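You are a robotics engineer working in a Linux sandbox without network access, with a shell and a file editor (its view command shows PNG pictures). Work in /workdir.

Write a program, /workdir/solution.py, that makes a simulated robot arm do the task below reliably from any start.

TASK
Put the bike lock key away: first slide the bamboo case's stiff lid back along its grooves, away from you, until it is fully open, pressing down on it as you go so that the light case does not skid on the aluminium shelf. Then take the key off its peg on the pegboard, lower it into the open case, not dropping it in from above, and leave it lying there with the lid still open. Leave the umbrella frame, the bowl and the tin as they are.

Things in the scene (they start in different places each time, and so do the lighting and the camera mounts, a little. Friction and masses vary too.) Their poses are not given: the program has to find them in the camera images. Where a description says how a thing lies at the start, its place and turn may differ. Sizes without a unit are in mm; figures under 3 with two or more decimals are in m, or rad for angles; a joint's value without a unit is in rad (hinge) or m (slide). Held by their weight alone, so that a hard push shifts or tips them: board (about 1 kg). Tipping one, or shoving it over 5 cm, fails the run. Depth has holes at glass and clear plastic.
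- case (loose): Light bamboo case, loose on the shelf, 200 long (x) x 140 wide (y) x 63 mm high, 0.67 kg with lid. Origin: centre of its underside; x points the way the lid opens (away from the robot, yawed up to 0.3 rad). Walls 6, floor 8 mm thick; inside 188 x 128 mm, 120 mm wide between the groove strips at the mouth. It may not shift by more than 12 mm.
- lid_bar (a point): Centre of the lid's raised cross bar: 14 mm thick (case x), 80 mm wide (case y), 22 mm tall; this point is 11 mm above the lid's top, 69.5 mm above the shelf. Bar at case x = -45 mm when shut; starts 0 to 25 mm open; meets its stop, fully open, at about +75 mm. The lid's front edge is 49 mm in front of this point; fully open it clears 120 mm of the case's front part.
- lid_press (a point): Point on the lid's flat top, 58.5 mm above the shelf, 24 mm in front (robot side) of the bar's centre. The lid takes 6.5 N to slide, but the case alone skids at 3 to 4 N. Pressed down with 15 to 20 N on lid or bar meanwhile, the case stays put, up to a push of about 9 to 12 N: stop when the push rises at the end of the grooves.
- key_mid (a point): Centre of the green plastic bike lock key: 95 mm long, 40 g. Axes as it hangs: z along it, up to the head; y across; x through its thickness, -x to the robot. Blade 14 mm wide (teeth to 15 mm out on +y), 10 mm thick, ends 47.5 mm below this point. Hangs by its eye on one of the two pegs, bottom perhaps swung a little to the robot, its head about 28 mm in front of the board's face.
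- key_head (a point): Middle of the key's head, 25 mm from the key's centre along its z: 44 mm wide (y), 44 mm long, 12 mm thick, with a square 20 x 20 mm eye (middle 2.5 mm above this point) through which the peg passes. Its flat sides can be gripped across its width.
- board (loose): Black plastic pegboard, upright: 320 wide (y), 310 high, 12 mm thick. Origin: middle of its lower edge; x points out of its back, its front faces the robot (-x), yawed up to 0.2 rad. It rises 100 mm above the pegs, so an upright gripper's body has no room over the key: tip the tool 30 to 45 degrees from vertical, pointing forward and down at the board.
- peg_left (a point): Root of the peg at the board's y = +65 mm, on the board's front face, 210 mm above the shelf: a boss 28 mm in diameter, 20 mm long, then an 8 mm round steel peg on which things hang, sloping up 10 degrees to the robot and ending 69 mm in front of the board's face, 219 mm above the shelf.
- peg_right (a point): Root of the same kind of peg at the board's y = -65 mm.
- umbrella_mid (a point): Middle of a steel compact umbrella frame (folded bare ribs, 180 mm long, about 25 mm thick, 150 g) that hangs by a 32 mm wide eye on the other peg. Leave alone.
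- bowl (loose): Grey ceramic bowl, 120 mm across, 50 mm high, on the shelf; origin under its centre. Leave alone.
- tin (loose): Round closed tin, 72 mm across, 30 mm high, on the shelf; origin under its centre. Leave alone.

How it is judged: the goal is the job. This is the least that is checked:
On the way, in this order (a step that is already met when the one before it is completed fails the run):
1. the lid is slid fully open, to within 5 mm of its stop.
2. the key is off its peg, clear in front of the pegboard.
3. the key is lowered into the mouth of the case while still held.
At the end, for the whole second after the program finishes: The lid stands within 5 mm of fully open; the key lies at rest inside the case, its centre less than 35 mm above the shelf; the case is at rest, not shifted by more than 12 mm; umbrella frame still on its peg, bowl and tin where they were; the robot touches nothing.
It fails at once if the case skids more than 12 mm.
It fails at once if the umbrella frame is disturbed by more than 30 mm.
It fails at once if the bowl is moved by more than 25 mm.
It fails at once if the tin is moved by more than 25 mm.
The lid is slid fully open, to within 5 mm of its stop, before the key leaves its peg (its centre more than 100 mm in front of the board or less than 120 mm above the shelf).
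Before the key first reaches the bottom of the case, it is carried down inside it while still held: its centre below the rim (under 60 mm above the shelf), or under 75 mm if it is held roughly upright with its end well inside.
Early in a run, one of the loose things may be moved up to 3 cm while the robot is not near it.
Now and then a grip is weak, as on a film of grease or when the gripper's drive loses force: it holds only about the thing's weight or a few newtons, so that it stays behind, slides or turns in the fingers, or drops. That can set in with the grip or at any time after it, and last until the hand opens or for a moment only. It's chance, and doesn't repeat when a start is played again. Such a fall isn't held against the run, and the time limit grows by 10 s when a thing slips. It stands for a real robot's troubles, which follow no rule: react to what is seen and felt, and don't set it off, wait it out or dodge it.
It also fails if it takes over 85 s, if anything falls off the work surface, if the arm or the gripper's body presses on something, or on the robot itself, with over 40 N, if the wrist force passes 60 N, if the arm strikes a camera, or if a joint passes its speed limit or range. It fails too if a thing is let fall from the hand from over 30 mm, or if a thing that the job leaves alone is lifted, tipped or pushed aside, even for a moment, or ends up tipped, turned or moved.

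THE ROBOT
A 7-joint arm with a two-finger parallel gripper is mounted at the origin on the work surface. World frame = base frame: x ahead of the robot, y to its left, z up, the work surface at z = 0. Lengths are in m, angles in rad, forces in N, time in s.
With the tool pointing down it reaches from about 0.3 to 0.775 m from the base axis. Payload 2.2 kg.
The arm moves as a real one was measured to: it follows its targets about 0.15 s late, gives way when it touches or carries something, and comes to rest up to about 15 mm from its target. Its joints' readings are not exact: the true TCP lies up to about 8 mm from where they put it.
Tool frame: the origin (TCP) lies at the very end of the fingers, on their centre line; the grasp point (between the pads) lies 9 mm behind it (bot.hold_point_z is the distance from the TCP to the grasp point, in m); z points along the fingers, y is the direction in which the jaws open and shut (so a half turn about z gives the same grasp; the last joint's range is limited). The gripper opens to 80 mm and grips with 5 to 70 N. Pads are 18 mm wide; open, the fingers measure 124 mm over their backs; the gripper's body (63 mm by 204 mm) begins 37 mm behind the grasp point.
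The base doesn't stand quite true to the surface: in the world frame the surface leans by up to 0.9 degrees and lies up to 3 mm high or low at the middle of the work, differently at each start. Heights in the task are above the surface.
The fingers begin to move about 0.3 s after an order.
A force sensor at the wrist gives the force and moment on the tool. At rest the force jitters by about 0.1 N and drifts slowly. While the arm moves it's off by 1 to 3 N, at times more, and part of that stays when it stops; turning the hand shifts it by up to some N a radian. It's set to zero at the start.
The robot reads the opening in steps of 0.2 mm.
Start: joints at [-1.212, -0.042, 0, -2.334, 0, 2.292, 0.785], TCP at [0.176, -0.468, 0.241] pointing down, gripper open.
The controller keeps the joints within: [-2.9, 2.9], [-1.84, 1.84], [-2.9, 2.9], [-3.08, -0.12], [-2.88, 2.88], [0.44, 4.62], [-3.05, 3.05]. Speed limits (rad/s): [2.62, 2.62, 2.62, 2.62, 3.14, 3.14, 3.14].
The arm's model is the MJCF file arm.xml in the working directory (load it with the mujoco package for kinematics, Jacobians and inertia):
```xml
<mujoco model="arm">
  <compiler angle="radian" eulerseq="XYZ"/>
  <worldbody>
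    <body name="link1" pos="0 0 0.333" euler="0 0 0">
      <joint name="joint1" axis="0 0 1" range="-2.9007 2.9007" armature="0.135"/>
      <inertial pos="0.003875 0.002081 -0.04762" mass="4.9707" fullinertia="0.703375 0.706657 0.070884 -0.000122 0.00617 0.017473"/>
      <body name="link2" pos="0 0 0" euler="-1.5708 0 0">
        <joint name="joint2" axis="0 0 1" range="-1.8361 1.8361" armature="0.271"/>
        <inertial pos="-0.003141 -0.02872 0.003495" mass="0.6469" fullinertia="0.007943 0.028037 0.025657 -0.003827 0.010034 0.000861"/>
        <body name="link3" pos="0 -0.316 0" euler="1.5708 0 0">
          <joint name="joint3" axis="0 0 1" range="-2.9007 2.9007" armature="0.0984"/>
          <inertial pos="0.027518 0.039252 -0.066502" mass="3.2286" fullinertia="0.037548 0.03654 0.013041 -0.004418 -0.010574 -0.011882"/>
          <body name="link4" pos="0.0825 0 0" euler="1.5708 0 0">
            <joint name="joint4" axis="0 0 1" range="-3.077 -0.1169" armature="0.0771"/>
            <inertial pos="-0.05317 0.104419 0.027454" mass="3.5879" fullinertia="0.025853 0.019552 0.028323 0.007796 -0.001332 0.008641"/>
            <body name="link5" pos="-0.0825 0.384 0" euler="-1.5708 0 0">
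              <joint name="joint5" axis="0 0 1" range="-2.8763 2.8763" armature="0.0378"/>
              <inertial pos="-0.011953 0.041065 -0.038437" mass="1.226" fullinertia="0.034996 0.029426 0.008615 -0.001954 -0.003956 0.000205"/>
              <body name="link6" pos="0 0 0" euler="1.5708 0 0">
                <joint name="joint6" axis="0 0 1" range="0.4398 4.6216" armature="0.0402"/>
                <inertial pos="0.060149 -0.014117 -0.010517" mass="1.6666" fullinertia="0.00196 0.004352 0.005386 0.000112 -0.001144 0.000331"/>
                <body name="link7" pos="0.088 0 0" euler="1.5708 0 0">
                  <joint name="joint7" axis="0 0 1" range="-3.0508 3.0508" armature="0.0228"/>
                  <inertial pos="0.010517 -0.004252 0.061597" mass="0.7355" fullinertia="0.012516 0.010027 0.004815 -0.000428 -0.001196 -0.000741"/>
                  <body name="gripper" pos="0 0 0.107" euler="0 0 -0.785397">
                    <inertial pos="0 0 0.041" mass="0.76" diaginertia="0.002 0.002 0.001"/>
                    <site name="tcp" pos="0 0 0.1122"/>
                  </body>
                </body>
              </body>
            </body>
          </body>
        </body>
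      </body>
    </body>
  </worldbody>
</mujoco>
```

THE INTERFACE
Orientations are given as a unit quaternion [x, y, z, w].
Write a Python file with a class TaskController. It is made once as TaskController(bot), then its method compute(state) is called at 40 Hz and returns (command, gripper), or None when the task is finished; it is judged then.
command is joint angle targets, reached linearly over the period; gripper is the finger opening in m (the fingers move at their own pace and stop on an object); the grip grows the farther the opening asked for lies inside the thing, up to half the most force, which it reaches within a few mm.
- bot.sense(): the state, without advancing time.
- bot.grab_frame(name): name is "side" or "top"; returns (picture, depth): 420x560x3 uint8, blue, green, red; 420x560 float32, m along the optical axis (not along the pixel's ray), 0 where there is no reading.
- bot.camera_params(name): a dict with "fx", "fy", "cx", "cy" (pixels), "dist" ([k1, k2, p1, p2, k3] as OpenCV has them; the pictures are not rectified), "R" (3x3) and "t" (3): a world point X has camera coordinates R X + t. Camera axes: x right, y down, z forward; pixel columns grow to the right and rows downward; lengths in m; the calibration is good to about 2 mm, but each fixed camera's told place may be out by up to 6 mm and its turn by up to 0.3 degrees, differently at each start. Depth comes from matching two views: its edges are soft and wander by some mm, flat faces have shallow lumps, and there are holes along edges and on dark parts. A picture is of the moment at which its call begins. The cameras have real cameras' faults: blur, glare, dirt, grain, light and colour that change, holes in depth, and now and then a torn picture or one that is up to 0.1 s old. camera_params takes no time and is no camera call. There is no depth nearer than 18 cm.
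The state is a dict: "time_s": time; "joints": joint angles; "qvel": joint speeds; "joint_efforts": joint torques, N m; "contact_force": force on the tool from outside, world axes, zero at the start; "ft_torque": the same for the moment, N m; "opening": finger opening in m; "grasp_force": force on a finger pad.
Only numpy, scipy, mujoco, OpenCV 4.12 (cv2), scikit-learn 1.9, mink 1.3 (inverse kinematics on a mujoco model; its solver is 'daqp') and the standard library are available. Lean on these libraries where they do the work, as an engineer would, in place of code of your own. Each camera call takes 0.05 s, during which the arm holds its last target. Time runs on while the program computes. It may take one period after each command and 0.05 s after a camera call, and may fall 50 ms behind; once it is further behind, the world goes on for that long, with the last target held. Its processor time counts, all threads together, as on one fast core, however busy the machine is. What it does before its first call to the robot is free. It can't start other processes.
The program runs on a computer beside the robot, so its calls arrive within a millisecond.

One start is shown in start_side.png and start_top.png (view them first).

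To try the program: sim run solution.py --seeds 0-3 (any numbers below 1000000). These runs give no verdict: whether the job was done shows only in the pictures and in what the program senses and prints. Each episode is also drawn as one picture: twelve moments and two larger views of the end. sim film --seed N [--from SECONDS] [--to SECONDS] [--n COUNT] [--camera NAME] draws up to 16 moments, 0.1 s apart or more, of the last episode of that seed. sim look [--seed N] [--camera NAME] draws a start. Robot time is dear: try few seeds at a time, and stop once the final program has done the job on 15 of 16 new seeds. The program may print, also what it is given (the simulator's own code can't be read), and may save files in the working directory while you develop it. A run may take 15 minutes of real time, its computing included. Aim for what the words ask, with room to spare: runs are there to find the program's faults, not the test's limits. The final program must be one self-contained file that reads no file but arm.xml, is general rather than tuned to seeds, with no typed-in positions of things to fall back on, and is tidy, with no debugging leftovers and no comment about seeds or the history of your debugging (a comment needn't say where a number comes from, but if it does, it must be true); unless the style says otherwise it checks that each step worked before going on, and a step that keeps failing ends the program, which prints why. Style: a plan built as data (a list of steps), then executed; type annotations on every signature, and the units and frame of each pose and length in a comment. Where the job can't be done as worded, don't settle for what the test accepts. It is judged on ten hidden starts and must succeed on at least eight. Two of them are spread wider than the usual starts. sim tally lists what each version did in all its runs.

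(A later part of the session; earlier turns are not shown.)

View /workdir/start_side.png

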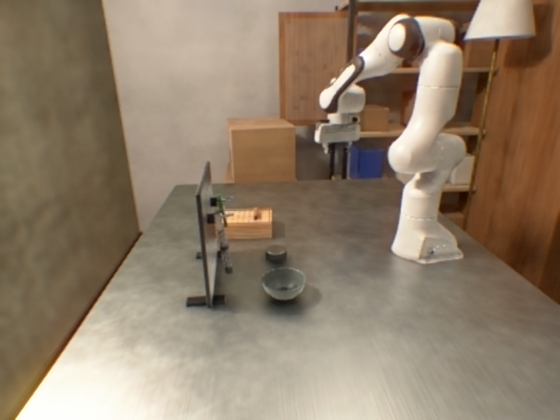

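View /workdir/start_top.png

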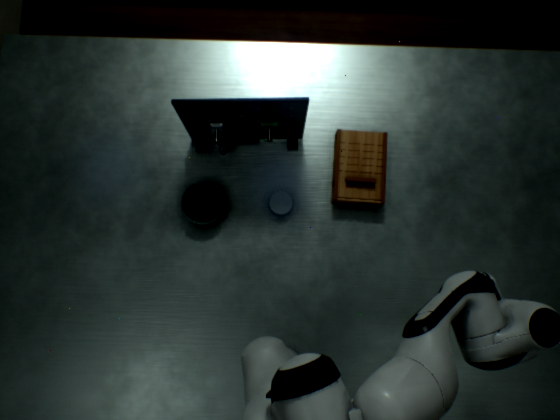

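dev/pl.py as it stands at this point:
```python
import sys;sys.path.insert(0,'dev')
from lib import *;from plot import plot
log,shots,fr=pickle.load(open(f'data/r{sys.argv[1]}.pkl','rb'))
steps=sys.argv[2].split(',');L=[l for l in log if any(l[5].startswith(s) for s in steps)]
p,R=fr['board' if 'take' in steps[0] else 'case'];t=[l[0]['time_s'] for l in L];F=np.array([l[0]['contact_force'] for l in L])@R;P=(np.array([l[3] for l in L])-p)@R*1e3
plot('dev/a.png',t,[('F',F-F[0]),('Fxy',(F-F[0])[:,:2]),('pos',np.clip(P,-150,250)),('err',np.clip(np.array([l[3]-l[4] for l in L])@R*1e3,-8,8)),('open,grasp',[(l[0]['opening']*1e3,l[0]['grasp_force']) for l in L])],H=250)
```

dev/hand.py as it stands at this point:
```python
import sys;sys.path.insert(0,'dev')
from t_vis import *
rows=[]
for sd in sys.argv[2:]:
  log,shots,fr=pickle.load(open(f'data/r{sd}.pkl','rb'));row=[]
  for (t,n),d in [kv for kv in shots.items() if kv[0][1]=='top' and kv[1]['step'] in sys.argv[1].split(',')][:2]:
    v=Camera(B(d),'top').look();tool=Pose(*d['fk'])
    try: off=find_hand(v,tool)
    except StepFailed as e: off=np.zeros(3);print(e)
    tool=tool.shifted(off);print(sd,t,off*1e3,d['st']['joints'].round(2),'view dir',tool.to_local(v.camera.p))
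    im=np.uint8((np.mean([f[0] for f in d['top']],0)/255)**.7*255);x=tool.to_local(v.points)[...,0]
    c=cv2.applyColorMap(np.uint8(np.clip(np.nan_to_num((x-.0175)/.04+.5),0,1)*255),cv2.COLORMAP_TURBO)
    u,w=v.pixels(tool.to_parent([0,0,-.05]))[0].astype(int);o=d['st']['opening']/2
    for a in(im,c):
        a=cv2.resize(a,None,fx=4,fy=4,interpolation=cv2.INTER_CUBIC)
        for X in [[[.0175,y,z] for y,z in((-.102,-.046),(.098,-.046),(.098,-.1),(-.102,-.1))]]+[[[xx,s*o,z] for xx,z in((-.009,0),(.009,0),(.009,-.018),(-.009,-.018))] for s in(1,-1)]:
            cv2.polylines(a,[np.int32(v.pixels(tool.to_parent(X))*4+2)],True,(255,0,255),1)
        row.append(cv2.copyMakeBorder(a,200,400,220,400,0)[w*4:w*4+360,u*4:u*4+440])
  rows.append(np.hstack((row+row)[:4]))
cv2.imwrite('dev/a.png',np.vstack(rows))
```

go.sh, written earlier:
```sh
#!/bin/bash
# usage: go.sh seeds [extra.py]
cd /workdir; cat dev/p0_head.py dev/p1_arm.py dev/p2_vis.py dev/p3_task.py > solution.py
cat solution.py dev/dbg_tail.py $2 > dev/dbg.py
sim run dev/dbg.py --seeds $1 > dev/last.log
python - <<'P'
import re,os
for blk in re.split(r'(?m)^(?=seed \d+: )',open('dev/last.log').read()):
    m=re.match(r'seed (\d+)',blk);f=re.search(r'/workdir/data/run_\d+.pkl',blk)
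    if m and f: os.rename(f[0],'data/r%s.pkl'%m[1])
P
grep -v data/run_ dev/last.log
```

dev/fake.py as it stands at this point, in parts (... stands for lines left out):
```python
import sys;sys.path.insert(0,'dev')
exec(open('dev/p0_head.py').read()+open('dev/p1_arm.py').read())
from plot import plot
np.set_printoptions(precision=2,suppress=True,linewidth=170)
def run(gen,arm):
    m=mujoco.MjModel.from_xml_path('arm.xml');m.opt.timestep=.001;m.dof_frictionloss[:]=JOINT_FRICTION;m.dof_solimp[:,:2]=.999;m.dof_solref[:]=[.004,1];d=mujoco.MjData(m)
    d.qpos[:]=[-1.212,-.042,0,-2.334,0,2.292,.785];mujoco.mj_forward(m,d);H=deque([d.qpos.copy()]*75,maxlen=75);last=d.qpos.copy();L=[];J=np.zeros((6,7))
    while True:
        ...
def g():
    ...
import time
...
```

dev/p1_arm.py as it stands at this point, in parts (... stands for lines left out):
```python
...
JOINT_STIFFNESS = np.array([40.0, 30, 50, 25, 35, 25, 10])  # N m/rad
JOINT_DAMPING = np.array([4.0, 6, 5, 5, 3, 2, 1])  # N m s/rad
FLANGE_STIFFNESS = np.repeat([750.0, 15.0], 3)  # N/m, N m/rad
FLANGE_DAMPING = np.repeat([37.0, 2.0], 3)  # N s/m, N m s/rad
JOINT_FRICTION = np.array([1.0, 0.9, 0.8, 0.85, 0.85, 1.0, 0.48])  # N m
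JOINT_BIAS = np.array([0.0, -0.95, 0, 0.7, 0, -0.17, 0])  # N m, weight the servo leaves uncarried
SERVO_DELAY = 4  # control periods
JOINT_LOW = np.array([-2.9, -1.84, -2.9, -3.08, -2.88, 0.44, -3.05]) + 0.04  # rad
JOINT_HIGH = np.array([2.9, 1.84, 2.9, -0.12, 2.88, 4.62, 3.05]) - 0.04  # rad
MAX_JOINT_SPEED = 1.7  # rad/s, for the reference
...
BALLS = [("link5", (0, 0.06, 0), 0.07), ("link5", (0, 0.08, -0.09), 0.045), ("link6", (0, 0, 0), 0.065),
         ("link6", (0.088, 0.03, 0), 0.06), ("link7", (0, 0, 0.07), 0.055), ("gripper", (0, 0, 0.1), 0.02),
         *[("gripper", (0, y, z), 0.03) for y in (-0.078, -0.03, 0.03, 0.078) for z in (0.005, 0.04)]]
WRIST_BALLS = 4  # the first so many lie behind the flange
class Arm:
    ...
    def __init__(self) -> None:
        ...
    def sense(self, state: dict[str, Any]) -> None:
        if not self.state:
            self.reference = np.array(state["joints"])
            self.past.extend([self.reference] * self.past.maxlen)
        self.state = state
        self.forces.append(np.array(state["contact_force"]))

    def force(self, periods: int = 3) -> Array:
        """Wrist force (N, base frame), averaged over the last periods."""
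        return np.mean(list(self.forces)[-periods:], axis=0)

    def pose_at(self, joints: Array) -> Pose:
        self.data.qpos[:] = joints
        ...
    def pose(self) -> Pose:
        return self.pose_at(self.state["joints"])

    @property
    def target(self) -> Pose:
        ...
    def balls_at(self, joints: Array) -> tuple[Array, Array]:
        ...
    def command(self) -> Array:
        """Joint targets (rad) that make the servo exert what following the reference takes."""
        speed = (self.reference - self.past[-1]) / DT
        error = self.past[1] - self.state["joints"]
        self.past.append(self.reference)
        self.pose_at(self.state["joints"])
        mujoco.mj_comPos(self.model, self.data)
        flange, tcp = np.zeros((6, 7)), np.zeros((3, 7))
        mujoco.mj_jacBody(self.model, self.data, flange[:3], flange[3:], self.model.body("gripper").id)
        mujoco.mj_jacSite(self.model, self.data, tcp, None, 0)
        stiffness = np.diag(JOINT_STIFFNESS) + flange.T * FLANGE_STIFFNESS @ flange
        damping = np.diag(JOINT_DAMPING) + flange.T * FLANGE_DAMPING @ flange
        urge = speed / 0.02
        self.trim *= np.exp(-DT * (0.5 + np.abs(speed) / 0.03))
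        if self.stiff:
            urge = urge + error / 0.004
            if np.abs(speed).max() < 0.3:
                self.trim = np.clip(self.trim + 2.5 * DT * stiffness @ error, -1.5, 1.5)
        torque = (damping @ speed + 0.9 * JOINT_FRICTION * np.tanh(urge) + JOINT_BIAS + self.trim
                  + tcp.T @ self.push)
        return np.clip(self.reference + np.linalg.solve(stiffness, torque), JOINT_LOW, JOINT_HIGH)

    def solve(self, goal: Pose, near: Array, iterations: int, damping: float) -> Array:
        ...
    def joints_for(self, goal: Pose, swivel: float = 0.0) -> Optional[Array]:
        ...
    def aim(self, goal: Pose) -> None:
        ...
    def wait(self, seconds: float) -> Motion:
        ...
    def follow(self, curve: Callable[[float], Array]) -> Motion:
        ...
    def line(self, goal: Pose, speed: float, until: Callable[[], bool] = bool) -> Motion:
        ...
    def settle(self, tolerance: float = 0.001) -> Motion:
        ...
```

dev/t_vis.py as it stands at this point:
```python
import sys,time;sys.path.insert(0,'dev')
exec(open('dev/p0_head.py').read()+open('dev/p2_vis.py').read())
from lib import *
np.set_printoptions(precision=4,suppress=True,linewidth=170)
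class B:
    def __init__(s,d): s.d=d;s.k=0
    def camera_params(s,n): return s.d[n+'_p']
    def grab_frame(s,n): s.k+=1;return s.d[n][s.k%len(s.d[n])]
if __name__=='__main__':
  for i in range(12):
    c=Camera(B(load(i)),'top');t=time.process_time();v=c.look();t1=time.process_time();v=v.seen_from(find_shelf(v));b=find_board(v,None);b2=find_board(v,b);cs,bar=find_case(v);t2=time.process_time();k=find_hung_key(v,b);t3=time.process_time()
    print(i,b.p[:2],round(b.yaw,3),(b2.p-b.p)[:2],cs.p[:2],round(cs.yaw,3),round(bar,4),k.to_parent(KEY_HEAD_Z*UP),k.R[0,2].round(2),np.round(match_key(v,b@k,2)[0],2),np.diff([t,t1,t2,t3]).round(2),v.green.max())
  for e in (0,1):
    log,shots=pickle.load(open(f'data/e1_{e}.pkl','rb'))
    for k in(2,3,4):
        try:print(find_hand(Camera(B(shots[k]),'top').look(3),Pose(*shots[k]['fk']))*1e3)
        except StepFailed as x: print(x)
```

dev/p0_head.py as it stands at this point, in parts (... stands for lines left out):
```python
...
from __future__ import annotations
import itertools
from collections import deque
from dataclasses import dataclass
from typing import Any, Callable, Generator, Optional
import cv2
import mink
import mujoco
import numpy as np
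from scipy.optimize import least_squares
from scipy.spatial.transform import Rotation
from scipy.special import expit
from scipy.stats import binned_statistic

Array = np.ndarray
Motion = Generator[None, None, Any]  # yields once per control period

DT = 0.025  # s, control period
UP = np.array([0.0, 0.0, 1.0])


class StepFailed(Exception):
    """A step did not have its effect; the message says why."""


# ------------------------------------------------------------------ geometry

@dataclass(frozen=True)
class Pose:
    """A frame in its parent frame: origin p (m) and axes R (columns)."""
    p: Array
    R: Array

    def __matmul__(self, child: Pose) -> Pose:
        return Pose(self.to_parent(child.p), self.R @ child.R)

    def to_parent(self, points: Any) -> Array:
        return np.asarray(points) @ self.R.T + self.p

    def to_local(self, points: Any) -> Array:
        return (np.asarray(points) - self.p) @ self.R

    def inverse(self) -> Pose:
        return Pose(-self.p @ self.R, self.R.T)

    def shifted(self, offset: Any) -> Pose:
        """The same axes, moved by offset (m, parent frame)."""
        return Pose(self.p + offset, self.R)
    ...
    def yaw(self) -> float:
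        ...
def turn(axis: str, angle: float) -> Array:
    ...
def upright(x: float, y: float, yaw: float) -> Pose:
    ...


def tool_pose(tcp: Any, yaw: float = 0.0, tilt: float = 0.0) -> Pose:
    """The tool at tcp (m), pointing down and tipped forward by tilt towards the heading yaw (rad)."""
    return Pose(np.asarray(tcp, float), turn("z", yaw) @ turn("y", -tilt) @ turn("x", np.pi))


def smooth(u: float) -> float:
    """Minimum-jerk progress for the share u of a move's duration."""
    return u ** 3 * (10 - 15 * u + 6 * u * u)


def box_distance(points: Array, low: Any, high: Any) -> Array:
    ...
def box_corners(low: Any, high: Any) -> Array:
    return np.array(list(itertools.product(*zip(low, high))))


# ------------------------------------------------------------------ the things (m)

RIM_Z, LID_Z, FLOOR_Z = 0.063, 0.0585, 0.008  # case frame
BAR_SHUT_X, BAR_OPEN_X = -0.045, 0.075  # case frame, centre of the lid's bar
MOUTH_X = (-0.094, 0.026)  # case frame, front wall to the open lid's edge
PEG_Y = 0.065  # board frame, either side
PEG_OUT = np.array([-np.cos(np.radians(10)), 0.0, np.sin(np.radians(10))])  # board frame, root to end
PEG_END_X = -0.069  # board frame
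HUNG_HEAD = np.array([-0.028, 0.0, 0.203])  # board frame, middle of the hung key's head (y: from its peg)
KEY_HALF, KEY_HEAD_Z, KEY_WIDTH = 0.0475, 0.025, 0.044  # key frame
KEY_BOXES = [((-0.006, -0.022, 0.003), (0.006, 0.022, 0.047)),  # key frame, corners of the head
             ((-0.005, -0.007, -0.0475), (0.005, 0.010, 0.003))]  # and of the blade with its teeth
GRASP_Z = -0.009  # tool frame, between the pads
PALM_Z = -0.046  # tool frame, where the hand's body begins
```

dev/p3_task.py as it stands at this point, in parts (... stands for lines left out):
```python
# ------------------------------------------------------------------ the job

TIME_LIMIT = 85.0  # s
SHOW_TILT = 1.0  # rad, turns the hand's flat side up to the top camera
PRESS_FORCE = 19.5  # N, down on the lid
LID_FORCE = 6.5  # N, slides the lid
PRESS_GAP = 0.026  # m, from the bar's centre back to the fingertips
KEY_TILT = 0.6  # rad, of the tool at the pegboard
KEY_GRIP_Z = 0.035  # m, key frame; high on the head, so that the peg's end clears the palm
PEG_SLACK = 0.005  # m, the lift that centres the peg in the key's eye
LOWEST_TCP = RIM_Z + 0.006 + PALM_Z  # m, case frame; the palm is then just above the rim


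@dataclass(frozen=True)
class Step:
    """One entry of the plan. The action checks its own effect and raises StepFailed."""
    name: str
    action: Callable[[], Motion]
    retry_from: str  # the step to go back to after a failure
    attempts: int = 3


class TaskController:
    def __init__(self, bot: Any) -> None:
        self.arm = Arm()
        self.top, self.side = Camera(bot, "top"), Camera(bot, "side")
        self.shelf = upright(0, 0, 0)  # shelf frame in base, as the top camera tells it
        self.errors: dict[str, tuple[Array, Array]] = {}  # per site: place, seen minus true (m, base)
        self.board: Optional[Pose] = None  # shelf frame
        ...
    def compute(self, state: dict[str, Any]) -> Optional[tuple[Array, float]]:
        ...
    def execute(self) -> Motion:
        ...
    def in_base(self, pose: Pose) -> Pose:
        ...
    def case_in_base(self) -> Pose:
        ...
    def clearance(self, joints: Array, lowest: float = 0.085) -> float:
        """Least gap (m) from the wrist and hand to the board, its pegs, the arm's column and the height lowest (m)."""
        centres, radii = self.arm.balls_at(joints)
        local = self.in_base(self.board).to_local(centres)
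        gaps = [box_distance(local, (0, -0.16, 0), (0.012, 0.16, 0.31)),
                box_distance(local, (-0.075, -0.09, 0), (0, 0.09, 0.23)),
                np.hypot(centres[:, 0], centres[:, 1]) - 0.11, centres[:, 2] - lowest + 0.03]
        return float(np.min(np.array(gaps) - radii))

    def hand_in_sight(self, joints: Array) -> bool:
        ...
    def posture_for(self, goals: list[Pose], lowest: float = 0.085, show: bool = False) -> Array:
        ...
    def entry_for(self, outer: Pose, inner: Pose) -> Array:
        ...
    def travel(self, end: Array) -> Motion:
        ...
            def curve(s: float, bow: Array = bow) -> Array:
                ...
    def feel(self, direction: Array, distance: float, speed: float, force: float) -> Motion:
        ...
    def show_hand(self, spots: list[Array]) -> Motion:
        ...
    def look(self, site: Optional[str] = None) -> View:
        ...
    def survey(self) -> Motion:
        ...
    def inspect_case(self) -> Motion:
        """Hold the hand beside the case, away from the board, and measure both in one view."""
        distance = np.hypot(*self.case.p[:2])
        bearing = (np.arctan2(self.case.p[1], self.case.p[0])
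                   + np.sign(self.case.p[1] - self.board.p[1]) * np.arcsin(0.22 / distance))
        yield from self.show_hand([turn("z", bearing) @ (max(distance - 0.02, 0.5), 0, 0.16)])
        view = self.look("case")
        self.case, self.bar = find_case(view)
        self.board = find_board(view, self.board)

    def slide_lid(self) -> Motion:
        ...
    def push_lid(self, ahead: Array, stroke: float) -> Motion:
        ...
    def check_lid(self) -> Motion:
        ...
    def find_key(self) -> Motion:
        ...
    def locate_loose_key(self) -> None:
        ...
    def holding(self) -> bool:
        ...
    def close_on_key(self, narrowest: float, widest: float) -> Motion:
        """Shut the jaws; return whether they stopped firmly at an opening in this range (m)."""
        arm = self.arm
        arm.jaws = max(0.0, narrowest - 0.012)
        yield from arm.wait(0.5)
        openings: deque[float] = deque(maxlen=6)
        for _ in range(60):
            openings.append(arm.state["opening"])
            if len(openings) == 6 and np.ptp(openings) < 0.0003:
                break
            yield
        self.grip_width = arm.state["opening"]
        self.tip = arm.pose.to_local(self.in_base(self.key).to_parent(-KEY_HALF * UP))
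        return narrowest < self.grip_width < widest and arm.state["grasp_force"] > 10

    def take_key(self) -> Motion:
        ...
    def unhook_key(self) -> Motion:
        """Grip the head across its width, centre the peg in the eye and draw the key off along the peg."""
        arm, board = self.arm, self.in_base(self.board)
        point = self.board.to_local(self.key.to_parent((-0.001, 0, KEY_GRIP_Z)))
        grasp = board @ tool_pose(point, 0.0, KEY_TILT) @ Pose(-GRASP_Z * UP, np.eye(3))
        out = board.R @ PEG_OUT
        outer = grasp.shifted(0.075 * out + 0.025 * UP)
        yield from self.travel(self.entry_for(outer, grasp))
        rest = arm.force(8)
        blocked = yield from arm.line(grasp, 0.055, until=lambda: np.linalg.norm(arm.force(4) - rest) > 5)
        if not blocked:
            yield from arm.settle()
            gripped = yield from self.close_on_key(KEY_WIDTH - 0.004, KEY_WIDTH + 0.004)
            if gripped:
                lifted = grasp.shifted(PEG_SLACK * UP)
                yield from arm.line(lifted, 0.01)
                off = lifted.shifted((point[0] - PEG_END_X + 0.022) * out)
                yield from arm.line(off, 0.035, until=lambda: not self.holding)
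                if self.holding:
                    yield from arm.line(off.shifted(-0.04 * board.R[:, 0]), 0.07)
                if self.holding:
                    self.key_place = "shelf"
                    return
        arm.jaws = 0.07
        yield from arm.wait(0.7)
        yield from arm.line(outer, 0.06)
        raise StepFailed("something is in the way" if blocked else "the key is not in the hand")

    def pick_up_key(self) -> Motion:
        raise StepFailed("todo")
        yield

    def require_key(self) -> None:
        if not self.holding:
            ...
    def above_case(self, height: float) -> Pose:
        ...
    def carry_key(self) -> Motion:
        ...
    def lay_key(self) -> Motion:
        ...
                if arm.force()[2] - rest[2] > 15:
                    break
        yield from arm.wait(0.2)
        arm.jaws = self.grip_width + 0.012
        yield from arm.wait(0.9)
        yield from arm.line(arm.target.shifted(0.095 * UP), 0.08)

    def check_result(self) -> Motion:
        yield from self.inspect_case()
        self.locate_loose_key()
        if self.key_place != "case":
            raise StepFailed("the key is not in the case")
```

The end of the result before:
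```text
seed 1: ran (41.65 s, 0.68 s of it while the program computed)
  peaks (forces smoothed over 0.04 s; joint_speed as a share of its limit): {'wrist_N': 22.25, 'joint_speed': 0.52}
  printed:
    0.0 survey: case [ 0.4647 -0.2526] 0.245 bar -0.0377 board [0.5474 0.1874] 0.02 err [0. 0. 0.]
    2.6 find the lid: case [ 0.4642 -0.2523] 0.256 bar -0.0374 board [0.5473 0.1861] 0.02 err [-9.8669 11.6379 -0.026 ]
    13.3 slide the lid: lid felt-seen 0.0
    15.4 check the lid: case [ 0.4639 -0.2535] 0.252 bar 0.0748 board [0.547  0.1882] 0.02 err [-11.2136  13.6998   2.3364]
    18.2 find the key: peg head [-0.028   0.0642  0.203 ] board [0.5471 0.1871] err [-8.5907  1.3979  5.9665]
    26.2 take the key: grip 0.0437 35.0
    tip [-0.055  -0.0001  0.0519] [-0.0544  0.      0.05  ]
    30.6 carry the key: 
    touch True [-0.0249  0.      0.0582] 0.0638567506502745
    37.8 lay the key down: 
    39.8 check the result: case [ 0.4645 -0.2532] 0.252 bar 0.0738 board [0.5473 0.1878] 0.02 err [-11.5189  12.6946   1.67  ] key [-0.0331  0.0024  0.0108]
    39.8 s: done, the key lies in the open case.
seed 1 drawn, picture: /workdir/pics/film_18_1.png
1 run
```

```bash
cd /workdir; python dev/pl.py 1 slide; cp dev/a.png dev/b.png;  python dev/pl.py 1 take,carry,lay; cp dev/a.png dev/c.png; python dev/hand.py "find the lid,find the key" 1
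```

View /workdir/pics/film_18_1.png

View /workdir/dev/b.png

View /workdir/dev/c.png

View /workdir/dev/a.png

```text
1 2.6417 [-9.8669 11.6379 -0.026 ] [-0.92  0.39 -0.   -2.75  0.01  4.12  0.78] view dir [ 0.8945 -0.1675 -1.0553]
1 18.2083 [-8.5907  1.3979  5.9665] [ 0.32 -0.09 -0.   -2.99 -0.14  3.89  0.83] view dir [ 0.8881  0.0489 -0.8903]
```

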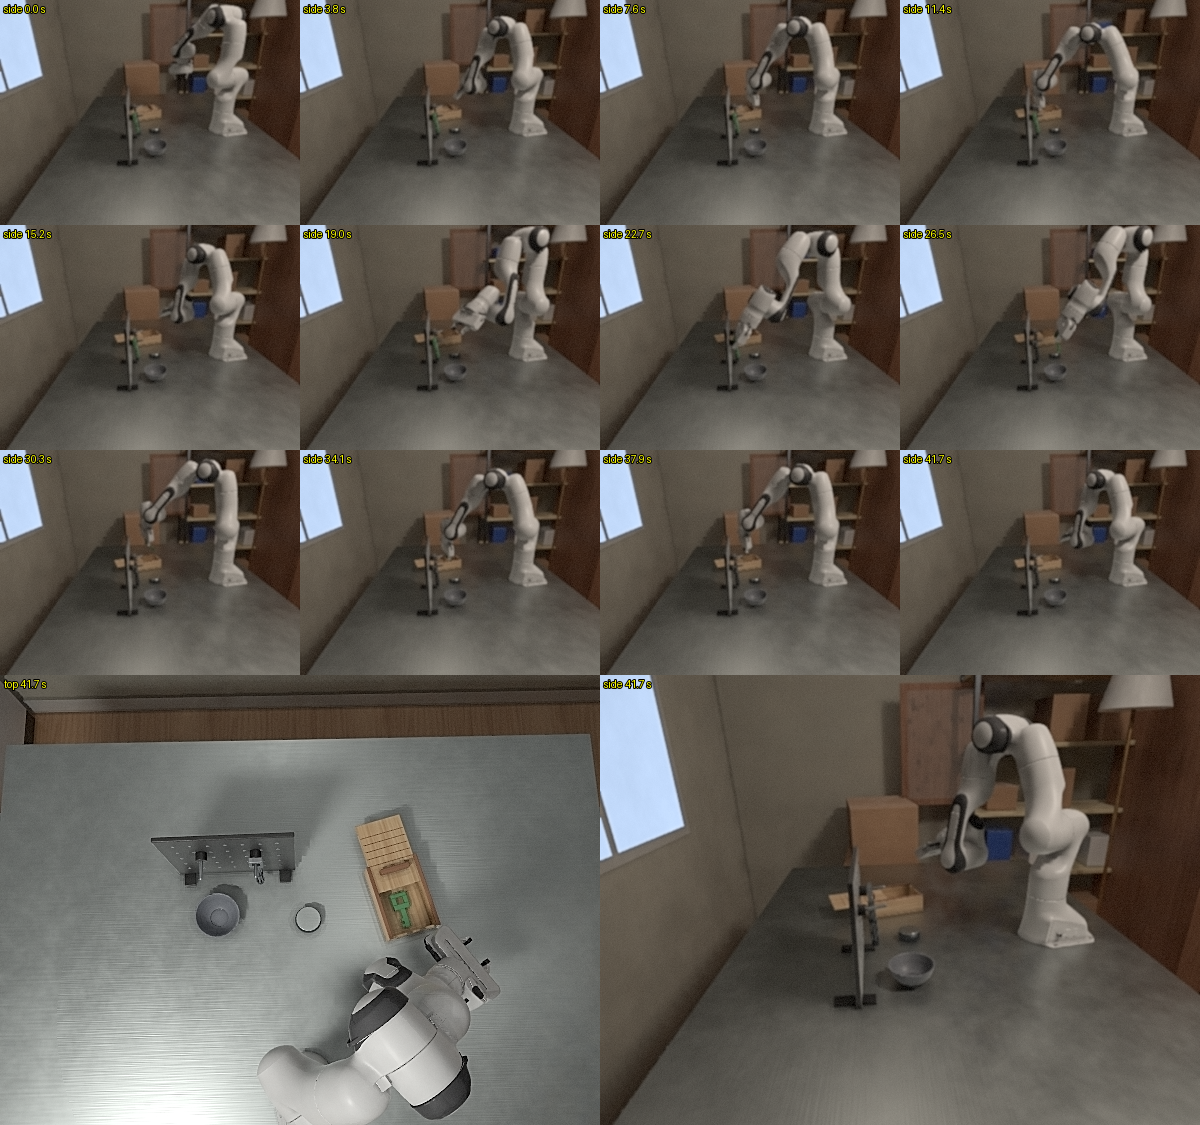

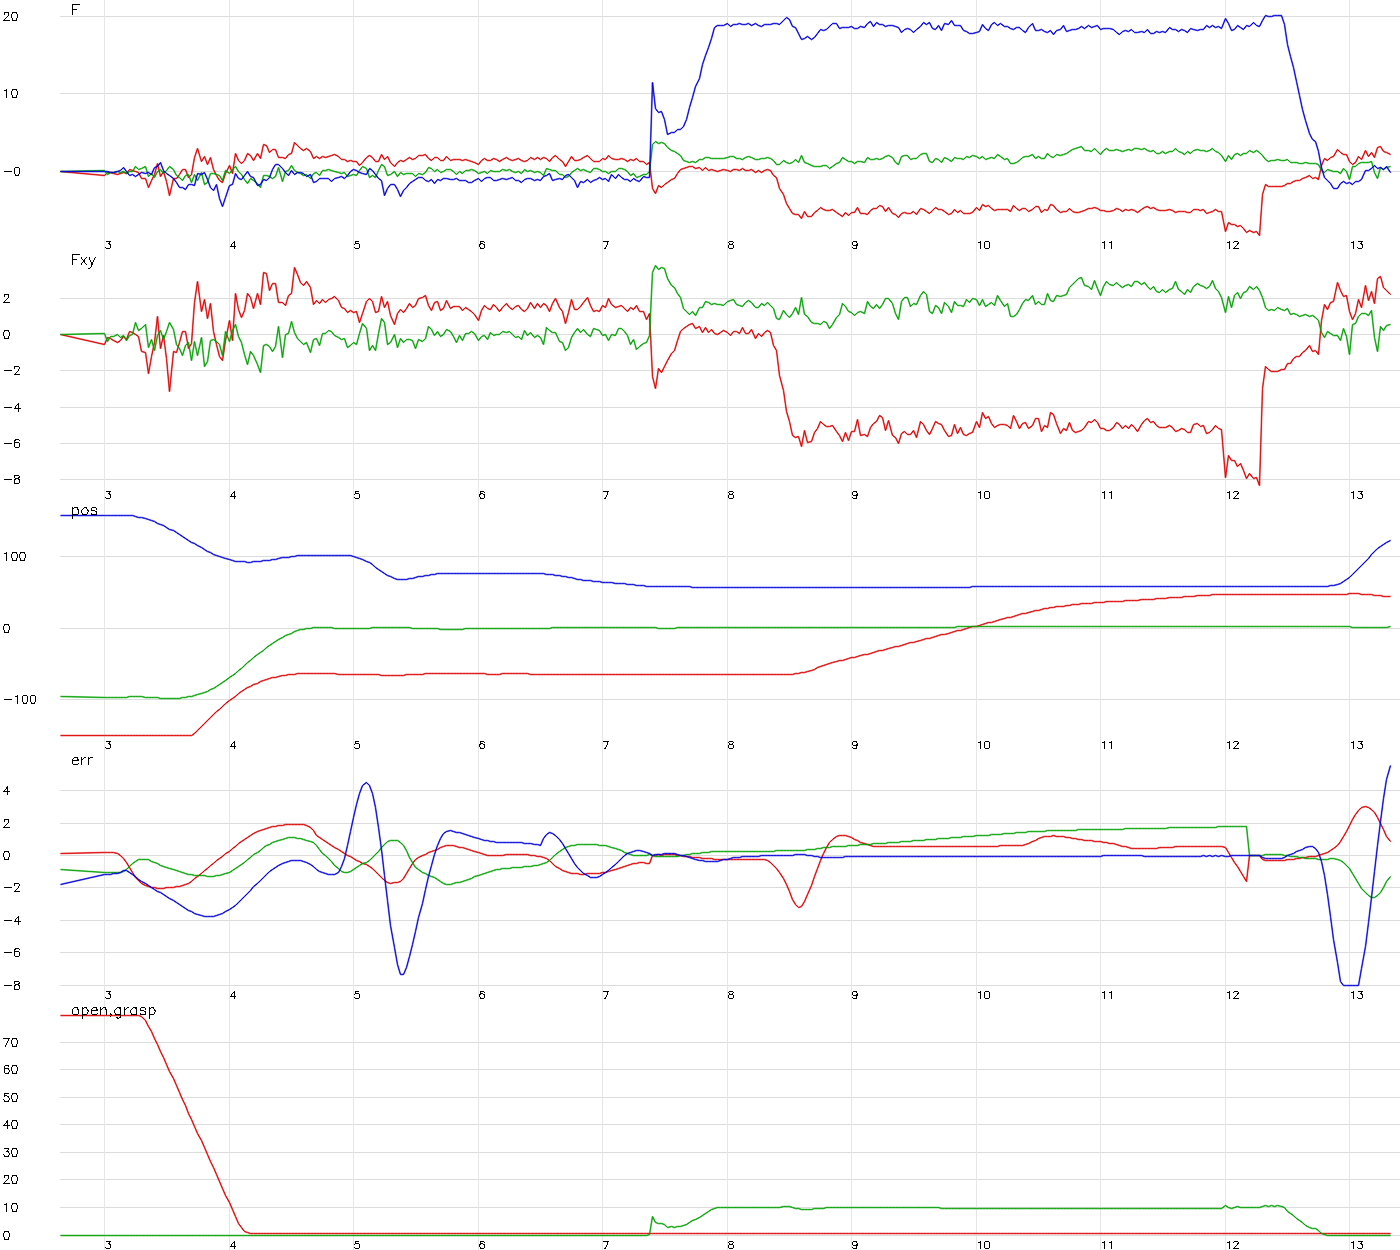

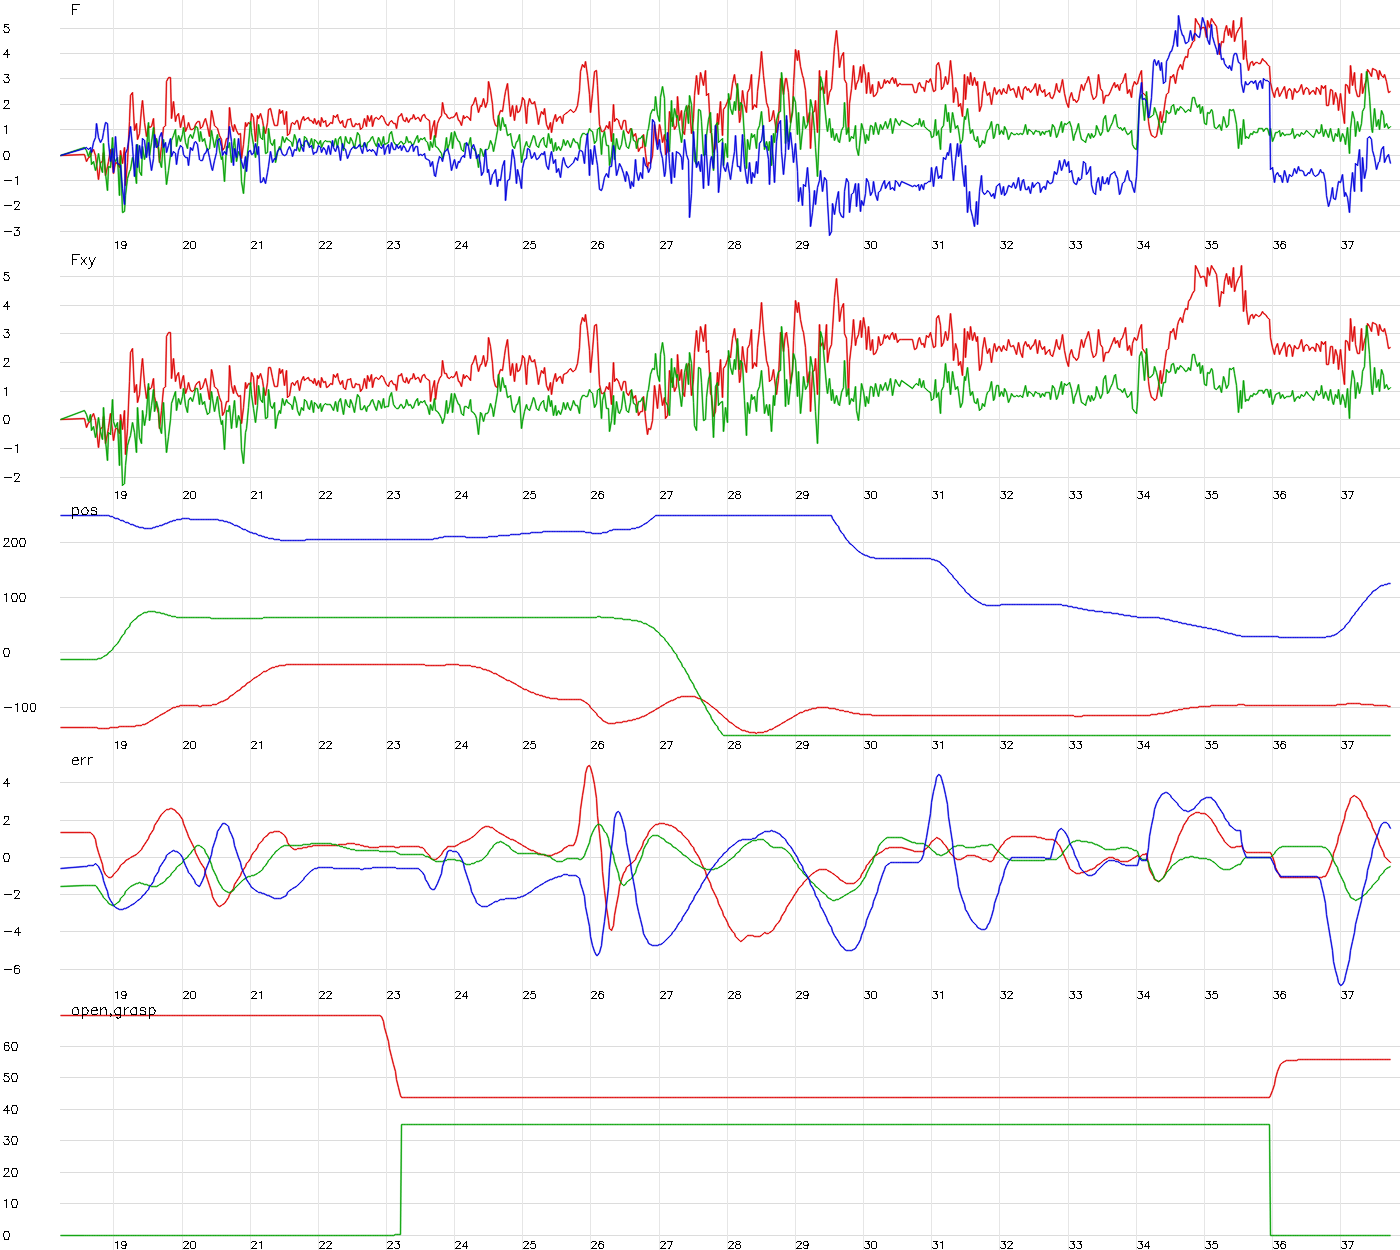

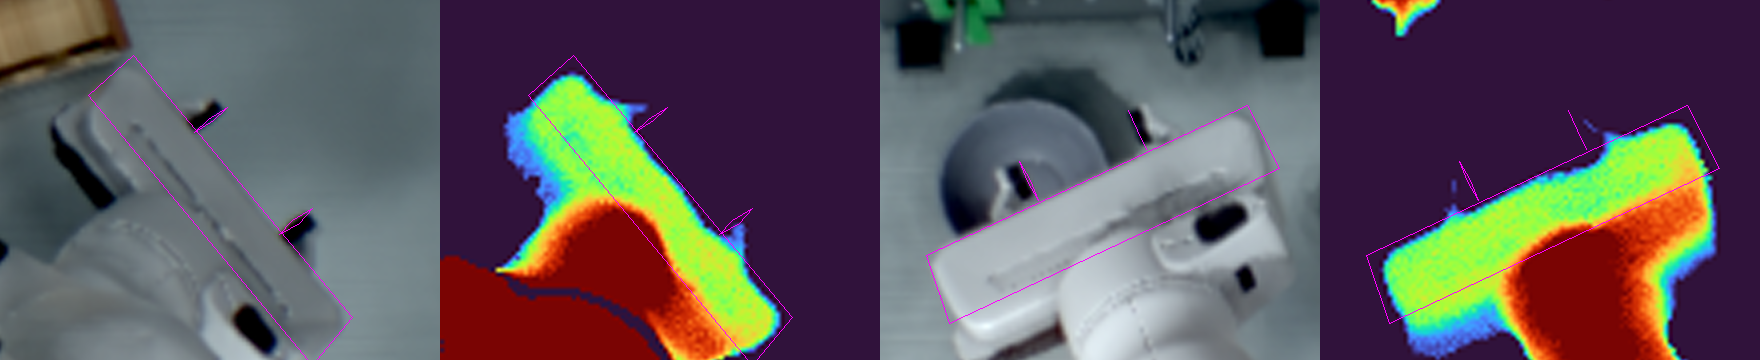

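```bash
cd /workdir; python - <<'E'
s=open('dev/p1_arm.py').read()
s=s.replace('''        error = self.past[1] - self.state["joints"]
''','''        acceleration = np.clip((speed - (self.past[-1] - self.past[-2]) / DT) / DT, -4.0, 4.0)
        error = self.past[1] - self.state["joints"]
''').replace('''        self.pose_at(self.state["joints"])
        mujoco.mj_comPos(self.model, self.data)
''','''        self.data.qpos[:] = self.state["joints"]
        mujoco.mj_fwdPosition(self.model, self.data)
        inertial = np.zeros(7)
        mujoco.mj_mulM(self.model, self.data, inertial, acceleration)
''').replace('''(damping @ speed + 0.9 * JOINT_FRICTION * np.tanh(urge) + JOINT_BIAS + self.trim
                  + tcp.T @ self.push)''','''(inertial + damping @ speed + 0.9 * JOINT_FRICTION * np.tanh(urge) + JOINT_BIAS
                  + self.trim + tcp.T @ self.push)''')
s=s.replace('''            self.reference = np.array(state["joints"])
            self.past.extend([self.reference] * self.past.maxlen)
        self.state = state
''','''            self.state = state
            self.halt()
        self.state = state
''').replace('''    def force(self''','''    def halt(self) -> None:
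        """Make the present joint angles the reference."""
        self.reference = np.array(self.state["joints"])
        self.past.extend([self.reference] * self.past.maxlen)

    def force(self''')
open('dev/p1_arm.py','w').write(s)

s=open('dev/p0_head.py').read()
s=s.replace('''def smooth(''','''def grip_pose(point: Any, yaw: float = 0.0, tilt: float = 0.0) -> Pose:
    """Like tool_pose, but with the grasp point, not the TCP, at point (m)."""
    return tool_pose(point, yaw, tilt) @ Pose(-GRASP_Z * UP, np.eye(3))


def smooth(''')
g=s[s.index("GRASP_Z = -0.009"):s.index("begins\n")+7]
s=s.replace(g,'').replace("UP = np.array([0.0, 0.0, 1.0])\n","UP = np.array([0.0, 0.0, 1.0])\n"+g.replace("# tool","# m, tool"))
open('dev/p0_head.py','w').write(s)

s=open('dev/p3_task.py').read()
import re
s=re.sub(r'arm.reference = np.array\(arm.state\["joints"\]\)\n\s+arm.past.extend\(.*\)\n','arm.halt()\n',s)
s=s.replace("board @ tool_pose(point, 0.0, KEY_TILT) @ Pose(-GRASP_Z * UP, np.eye(3))","board @ grip_pose(point, 0.0, KEY_TILT)")
s=s.replace("PRESS_FORCE = 19.5","PRESS_FORCE = 19.0").replace("0.22 / distance","0.235 / distance")
s=s.replace("LOWEST_TCP = RIM_Z + 0.006 + PALM_Z  # m, case frame; the palm is then just above the rim","LOWEST_GRIP = RIM_Z + 0.006 + PALM_Z - GRASP_Z  # m, case z of the grasp point with the palm just over the rim\nTIP_ON_FLOOR = FLOOR_Z + 0.004  # m, case z of the middle of the blade's end when it touches")
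a=s.index("    def pick_up_key");b=s.index("    def check_result")
s=s[:a]+'''    def choose_pick(self) -> tuple[Pose, Grip]:
        """The roomiest way to grip the lying key: the tool's pose (shelf frame) and the kind of grip."""
        points = self.view.points[inside(self.view.points, self.key.p - (0.2, 0.2, 1), (*self.key.p[:2] + 0.2, 0.1))]
        local = self.key.to_local(points)
        apart = np.min([box_distance(local, *box) for box in KEY_BOXES], axis=0) > 0.006
        obstacles = points[apart & (points[:, 2] > max(0.013, self.key.p[2] + 0.002))][::2]
        to_tip = -self.key.R[:, 2]
        bearing = np.arctan2(self.key.p[1], self.key.p[0])
        options = []
        for grip in GRIPS:
            for skew, lean in itertools.product(grip.skews, (0.3, 0.0, 0.55, -0.3, -0.55)):
                yaw = (np.arctan2(to_tip[1], to_tip[0]) + skew - bearing + np.pi / 2) % np.pi - np.pi / 2 + bearing
                way = np.sign(to_tip[:2] @ (np.cos(yaw), np.sin(yaw)))
                pose = grip_pose(self.key.to_parent(grip.place * UP) + 0.005 * UP, yaw, -way * lean)
                near = np.abs(pose.to_local(obstacles) - (0, 0, 0.1)) - (0, 0, 0.1)
                half = grip.opening / 2
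                gaps = [box_distance(near, *box).min(initial=0.012) for box in (
                    ((-0.01, half, 0.0), (0.01, half + 0.012, 0.02)),
                    ((-0.011, half, 0.02), (0.011, half + 0.022, -PALM_Z)),
                    ((-0.03, -0.104, -PALM_Z), (0.03, 0.104, 0.14)))]
                cost = grip.cost + 0.004 * abs(skew) + 0.004 * abs(lean - 0.3)
                options.append((min(gaps) - cost, min(gaps), pose, grip))
        for _, gap, pose, grip in sorted(options, key=lambda option: -option[0]):
            joints = self.arm.joints_for(self.in_base(pose)) if gap > -0.001 else None
            if joints is not None and self.clearance(joints, lowest=-1.0) > 0.004:
                return pose, grip
        raise StepFailed("there is no room to grip the key where it lies")

    def pick_up_key(self) -> Motion:
        """Grip the key where it has fallen and lift it."""
        arm = self.arm
        pose, grip = self.choose_pick()
        grasp = self.in_base(pose)
        along = grasp.R[:, 2]
        outer = grasp.shifted(-along * max(0.04, (0.11 - pose.p[2]) / -along[2]))
        arm.jaws = grip.opening
        yield from self.travel(self.entry_for(outer, grasp))
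        yield from arm.line(grasp.shifted(-0.02 * along), 0.07)
        yield from arm.settle()
        if (yield from self.feel(along, 0.026, 0.018, 2.5)):
            yield from arm.line(arm.target.shifted(0.001 * UP), 0.02)
        gripped = yield from self.close_on_key(*grip.widths)
        if not gripped:
            arm.jaws = grip.opening
            yield from arm.wait(0.7)
        yield from arm.line(outer.shifted(0.04 * UP), 0.08)
        self.require_key()

    def require_key(self) -> None:
        if not self.holding:
            raise StepFailed("the key is not in the hand")

    def held_key(self) -> tuple[float, float, float]:
        """The blade's side of the hand (+-1, tool x), its angle from the fingers (rad) and its length (m)."""
        blade = self.tip - GRASP_Z * UP
        way = 1.0 if blade[0] > 0.015 else -1.0
        return way, float(np.arctan2(way * blade[0], blade[2])), float(np.linalg.norm(blade))

    def over_case(self, gap: float) -> Pose:
        """The tool (case frame) with the slanting key's end over its place and gap (m) above where it stops."""
        way, angle, length = self.held_key()
        slant = max(angle, 0.5)
        x = np.mean(MOUTH_X) + way * (0.043 - length * np.sin(slant))
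        z = max(TIP_ON_FLOOR + length * np.cos(slant), LOWEST_GRIP)
        return grip_pose((x, 0, z + gap), 0.0, way * (slant - angle))

    def carry_key(self) -> Motion:
        """Bring the key over the case and see whether it has turned in the fingers."""
        if self.key_place == "case":
            return
        above = tool_pose((np.mean(MOUTH_X), 0, 0.175))
        yield from self.travel(self.posture_for([self.case_in_base @ above]))
        self.require_key()
        yield from self.arm.settle(0.002)
        seen = find_held_tip(self.side.look(3).seen_from(self.arm.pose))
        print("tip", self.tip, seen)
        if seen is not None and np.linalg.norm(seen - self.tip) > 0.018:
            length = self.held_key()[2]
            blade = seen - GRASP_Z * UP
            self.tip = GRASP_Z * UP + blade * np.clip(1, length / np.linalg.norm(blade), (length + 0.01) / np.linalg.norm(blade))

    def lay_key(self) -> Motion:
        """Set the blade's end on the case's floor, swing the head down about it, and let go."""
        if self.key_place == "case":
            return
        arm, case = self.arm, self.case_in_base
        start = self.over_case(0.018)
        yield from arm.line(case @ self.over_case(0.075), 0.08)
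        yield from arm.line(case @ start, 0.06)
        yield from arm.settle(0.002)
        self.require_key()
        if (yield from self.feel(-UP, start.to_parent(GRASP_Z * UP)[2] - LOWEST_GRIP, 0.018, 1.8)):
            yield from self.swing_head_down(case)
        yield from arm.wait(0.2)
        arm.jaws = self.grip_width + 0.012
        yield from arm.wait(0.9)
        yield from arm.line(arm.target.shifted(0.095 * UP), 0.08)

    def swing_head_down(self, case: Pose) -> Motion:
        """Ease the grip and lower it on an arc about the blade's end, so that the key turns between the pads."""
        arm = self.arm
        way, _, length = self.held_key()
        tool = case.inverse() @ arm.target
        x, _, z = tool.to_parent(GRASP_Z * UP)
        tilt = np.arcsin(tool.R[0, 2])
        first, last = np.arccos(np.clip((np.array([z, LOWEST_GRIP]) - TIP_ON_FLOOR) / length, 0, 0.95))
        print("touch", x, z, first, last, self.held_key())
        arm.jaws = self.grip_width - 0.001
        yield from arm.wait(0.3)
        for u in np.linspace(0, 1, round((0.5 + 1.8 * abs(last - first)) / DT)):
            angle = first + smooth(u) * (last - first)
            along = np.clip(x - way * length * (np.sin(angle) - np.sin(first)), MOUTH_X[0] + 0.02, MOUTH_X[1] - 0.02)
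            height = LOWEST_GRIP + (z - LOWEST_GRIP) * (np.cos(angle) - np.cos(last)) / max(np.cos(first) - np.cos(last), 1e-6)
            arm.aim(case @ grip_pose((along, 0, height), 0.0, tilt * (1 - smooth(min(1.0, 1.3 * u)))))
            yield

'''+s[b:]
s=s.replace('''class TaskController:''','''@dataclass(frozen=True)
class Grip:
    """A way to grip the lying key across its width."""
    place: float  # m, key z
    opening: float  # m, of the jaws on the way in
    widths: tuple[float, float]  # m, the range in which the jaws stop on the key
    skews: tuple[float, ...]  # rad, headings off the key's; the closing jaws turn the key square
    cost: float  # m of room that a dearer grip must gain


GRIPS = [Grip(KEY_HEAD_Z, 0.07, (0.038, 0.05), (0.0, -0.25, 0.25), cost=0.0),
         Grip(-0.014, 0.042, (0.009, 0.027), (0.0, -0.3, 0.3, -0.55, 0.55), cost=0.004)]


class TaskController:''')
s=s.replace("near = np.abs(pose.to_local(obstacles) - (0, 0, 0.1)) - (0, 0, 0.1)","near = pose.to_local(obstacles) * (1, 1, -1)\n                near[:, 1] = np.abs(near[:, 1])")
s=s.replace('''        self.tip = arm.pose.to_local(self.in_base(self.key).to_parent(-KEY_HALF * UP))
''','''        x, y, z = arm.pose.to_local(self.in_base(self.key).to_parent(-KEY_HALF * UP))
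        self.tip = np.array([np.copysign(np.hypot(x, y), x), 0.0, z])
''')
s=s.replace('''        centres, radii = self.arm.balls_at(joints)
        local''','''        centres, radii = self.arm.balls_at(joints)
        if self.holding:
            centres, radii = np.vstack([centres, self.arm.pose_at(joints).to_parent(self.tip)]), np.append(radii, 0.02)
        local''')
open('dev/p3_task.py','w').write(s)
E
dev/go.sh 2-7
```

```text
seed 2: ran (28.87 s, 0.54 s of it while the program computed)
  peaks (forces smoothed over 0.04 s; joint_speed as a share of its limit): {'wrist_N': 21.88, 'joint_speed': 0.6}
  printed:
    0.0 survey: case [ 0.4513 -0.2059] -0.253 bar -0.0273 board [0.5451 0.1197] -0.09 err [0. 0. 0.]
    2.7 find the lid: case [ 0.4521 -0.206 ] -0.250 bar -0.0280 board [0.5452 0.1181] -0.09 err [-1.0737  4.0159  4.6243]
    12.8 slide the lid: lid felt-seen 2.0
    15.0 check the lid: case [ 0.4514 -0.2065] -0.250 bar 0.0779 board [0.5455 0.1192] -0.09 err [-0.8694  2.1794  3.7673]
    18.8 find the key: peg head [-0.0246 -0.0638  0.203 ] board [0.5453 0.12  ] err [ 1.4548 -6.3868  3.1582]
    27.4 take the key: grip 0.0437 35.0
    27.4 s: 'carry the key' failed: no clear path
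    27.4 s: 'find the key' failed: no clear path
    27.4 s: 'find the key' failed: no clear path
    27.4 s: 'find the key' failed: no clear path
    Giving up: 'find the key' failed 3 times.
seed 3: ran (17.5 s, 0.4 s of it while the program computed)
  peaks (forces smoothed over 0.04 s; joint_speed as a share of its limit): {'wrist_N': 21.95, 'joint_speed': 0.51}
  printed:
    0.0 survey: case [ 0.4106 -0.3156] 0.064 bar -0.0441 board [0.4958 0.2749] 0.09 err [0. 0. 0.]
    2.8 find the lid: case [ 0.4101 -0.3161] 0.076 bar -0.0438 board [0.4958 0.2753] 0.09 err [-3.8708 -0.8602  2.9631]
    13.6 slide the lid: lid felt-seen 0.7
    15.8 check the lid: case [ 0.4098 -0.3175] 0.048 bar 0.0766 board [0.4957 0.2761] 0.09 err [-4.3412 -1.1383  3.2159]
    15.8 s: 'find the key' failed: no clear path
    15.8 s: 'find the key' failed: no clear path
    15.8 s: 'find the key' failed: no clear path
    Giving up: 'find the key' failed 3 times.
seed 4: ran (38.73 s, 0.66 s of it while the program computed)
  peaks (forces smoothed over 0.04 s; joint_speed as a share of its limit): {'wrist_N': 22.11, 'joint_speed': 0.52}
  printed:
    0.0 survey: case [ 0.5892 -0.2675] -0.274 bar -0.0270 board [0.6058 0.2858] 0.15 err [0. 0. 0.]
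    2.4 find the lid: case [ 0.5894 -0.2668] -0.269 bar -0.0272 board [0.6056 0.2863] 0.15 err [-14.5366   2.0528  -4.031 ]
    12.7 slide the lid: lid felt-seen 3.0
    15.0 check the lid: case [ 0.5895 -0.2673] -0.261 bar 0.0782 board [0.606  0.2857] 0.15 err [-16.7395   0.7991  -2.8979]
    18.2 find the key: peg head [-0.0285  0.0676  0.203 ] board [0.606  0.2856] err [-6.3477 -9.8159 -2.4504]
    25.2 take the key: grip 0.0437 35.0
    tip [-0.0545  0.      0.0522] [-0.0422  0.      0.043 ]
    27.7 carry the key: 
    touch -0.022555613703320945 0.06499715300895896 0.8675523210709541 1.324257276833208 (-1.0, 0.7268647891188205, 0.08195071323086839)
    34.9 lay the key down: 
    36.9 check the result: case [ 0.5899 -0.2677] -0.258 bar 0.0769 board [0.6059 0.2865] 0.15 err [-17.3391   1.4845  -2.2562] key [-0.0282  0.0006  0.0141]
    36.9 s: done, the key lies in the open case.
seed 5: ran (38.24 s, 0.77 s of it while the program computed)
  peaks (forces smoothed over 0.04 s; joint_speed as a share of its limit): {'wrist_N': 21.32, 'joint_speed': 0.51}
  printed:
    0.0 survey: case [ 0.5455 -0.249 ] -0.126 bar -0.0445 board [0.6527 0.1088] -0.18 err [0. 0. 0.]
    2.5 find the lid: case [ 0.5455 -0.2496] -0.131 bar -0.0448 board [0.6526 0.1089] -0.17 err [-8.4322  2.7812  0.5191]
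    13.0 slide the lid: lid felt-seen 1.6
    15.2 check the lid: case [ 0.5456 -0.2515] -0.144 bar 0.0812 board [0.6521 0.1081] -0.17 err [-9.8822  3.4153  1.6199]
    17.8 find the key: peg head [-0.0265  0.067   0.203 ] board [0.6522 0.1085] err [-4.8877 -7.697  -0.388 ]
    24.9 take the key: grip 0.0437 35.0
    tip [-0.0543  0.      0.0523] [-0.0486  0.      0.0522]
    27.3 carry the key: 
    touch -0.022858057623351923 0.07159340717153666 0.7557668263578347 1.3240635124849203 (-1.0, 0.7257421085874489, 0.08188766541239582)
    34.3 lay the key down: 
    36.4 check the result: case [ 0.5456 -0.2511] -0.144 bar 0.0810 board [0.6522 0.109 ] -0.17 err [-10.8179   3.4219   1.9651] key [-0.0295  0.0017  0.0126]
    36.4 s: done, the key lies in the open case.
seed 6: ran (37.88 s, 0.78 s of it while the program computed)
  peaks (forces smoothed over 0.04 s; joint_speed as a share of its limit): {'wrist_N': 21.86, 'joint_speed': 0.52}
  printed:
    0.0 survey: case [ 0.511  -0.2726] -0.061 bar -0.0191 board [0.6423 0.2015] 0.07 err [0. 0. 0.]
    2.6 find the lid: case [ 0.5113 -0.2726] -0.066 bar -0.0189 board [0.6421 0.2012] 0.07 err [-6.0452 -0.3042  3.7238]
    12.7 slide the lid: lid felt-seen 2.0
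    14.9 check the lid: case [ 0.5106 -0.2738] -0.072 bar 0.0768 board [0.6425 0.2013] 0.07 err [-7.2505  0.8724  4.3445]
    17.8 find the key: peg head [-0.0298  0.0642  0.203 ] board [0.6423 0.2018] err [ -4.5177 -12.1767   2.4204]
    24.7 take the key: grip 0.0437 35.0
    tip [-0.0545  0.      0.0522] [-0.0532  0.      0.049 ]
    27.0 carry the key: 
    touch -0.02221938505837656 0.06879848910006131 0.8050741395068111 1.3242657342394855 (-1.0, 0.7280412996757489, 0.08195346741697343)
    34.1 lay the key down: 
    36.1 check the result: case [ 0.5111 -0.2741] -0.077 bar 0.0758 board [0.6418 0.2023] 0.07 err [-6.8221 -0.7616  3.5499] key [-0.0268 -0.0006  0.0119]
    36.1 s: done, the key lies in the open case.
seed 7: ran (36.59 s, 0.64 s of it while the program computed)
  peaks (forces smoothed over 0.04 s; joint_speed as a share of its limit): {'wrist_N': 22.71, 'joint_speed': 0.52}
  printed:
    0.0 survey: case [ 0.4767 -0.1268] -0.155 bar -0.0377 board [0.6412 0.1369] 0.12 err [0. 0. 0.]
    2.7 find the lid: case [ 0.4772 -0.1261] -0.158 bar -0.0375 board [0.6416 0.137 ] 0.13 err [-9.6792  4.3272  4.5931]
    12.9 slide the lid: lid felt-seen 3.6
    15.0 check the lid: case [ 0.4769 -0.1267] -0.152 bar 0.0777 board [0.6413 0.1369] 0.12 err [-9.3067  1.6608  2.8297]
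    17.3 find the key: peg head [-0.029   0.0642  0.203 ] board [0.6409 0.1385] err [-3.8138 -8.3291 -1.796 ]
    24.0 take the key: grip 0.0437 35.0
    tip [-0.0543  0.      0.0523] [-0.052   0.      0.0557]
    25.8 carry the key: 
    touch -0.022795972095868377 0.07195227181120611 0.7492097796643109 1.3240294368187344 (-1.0, 0.7247576675926123, 0.08187658808254171)
    32.9 lay the key down: 
    34.9 check the result: case [ 0.4777 -0.1264] -0.155 bar 0.0777 board [0.6415 0.1362] 0.12 err [-9.3666  3.102   3.6989] key [-0.0311  0.0013  0.0119]
    34.9 s: done, the key lies in the open case.
seed 2 drawn, picture: /workdir/pics/film_24_2.png
seed 3 drawn, picture: /workdir/pics/film_24_3.png
seed 4 drawn, picture: /workdir/pics/film_24_4.png
seed 5 drawn, picture: /workdir/pics/film_24_5.png
seed 6 drawn, picture: /workdir/pics/film_24_6.png
seed 7 drawn, picture: /workdir/pics/film_24_7.png
6 run
```

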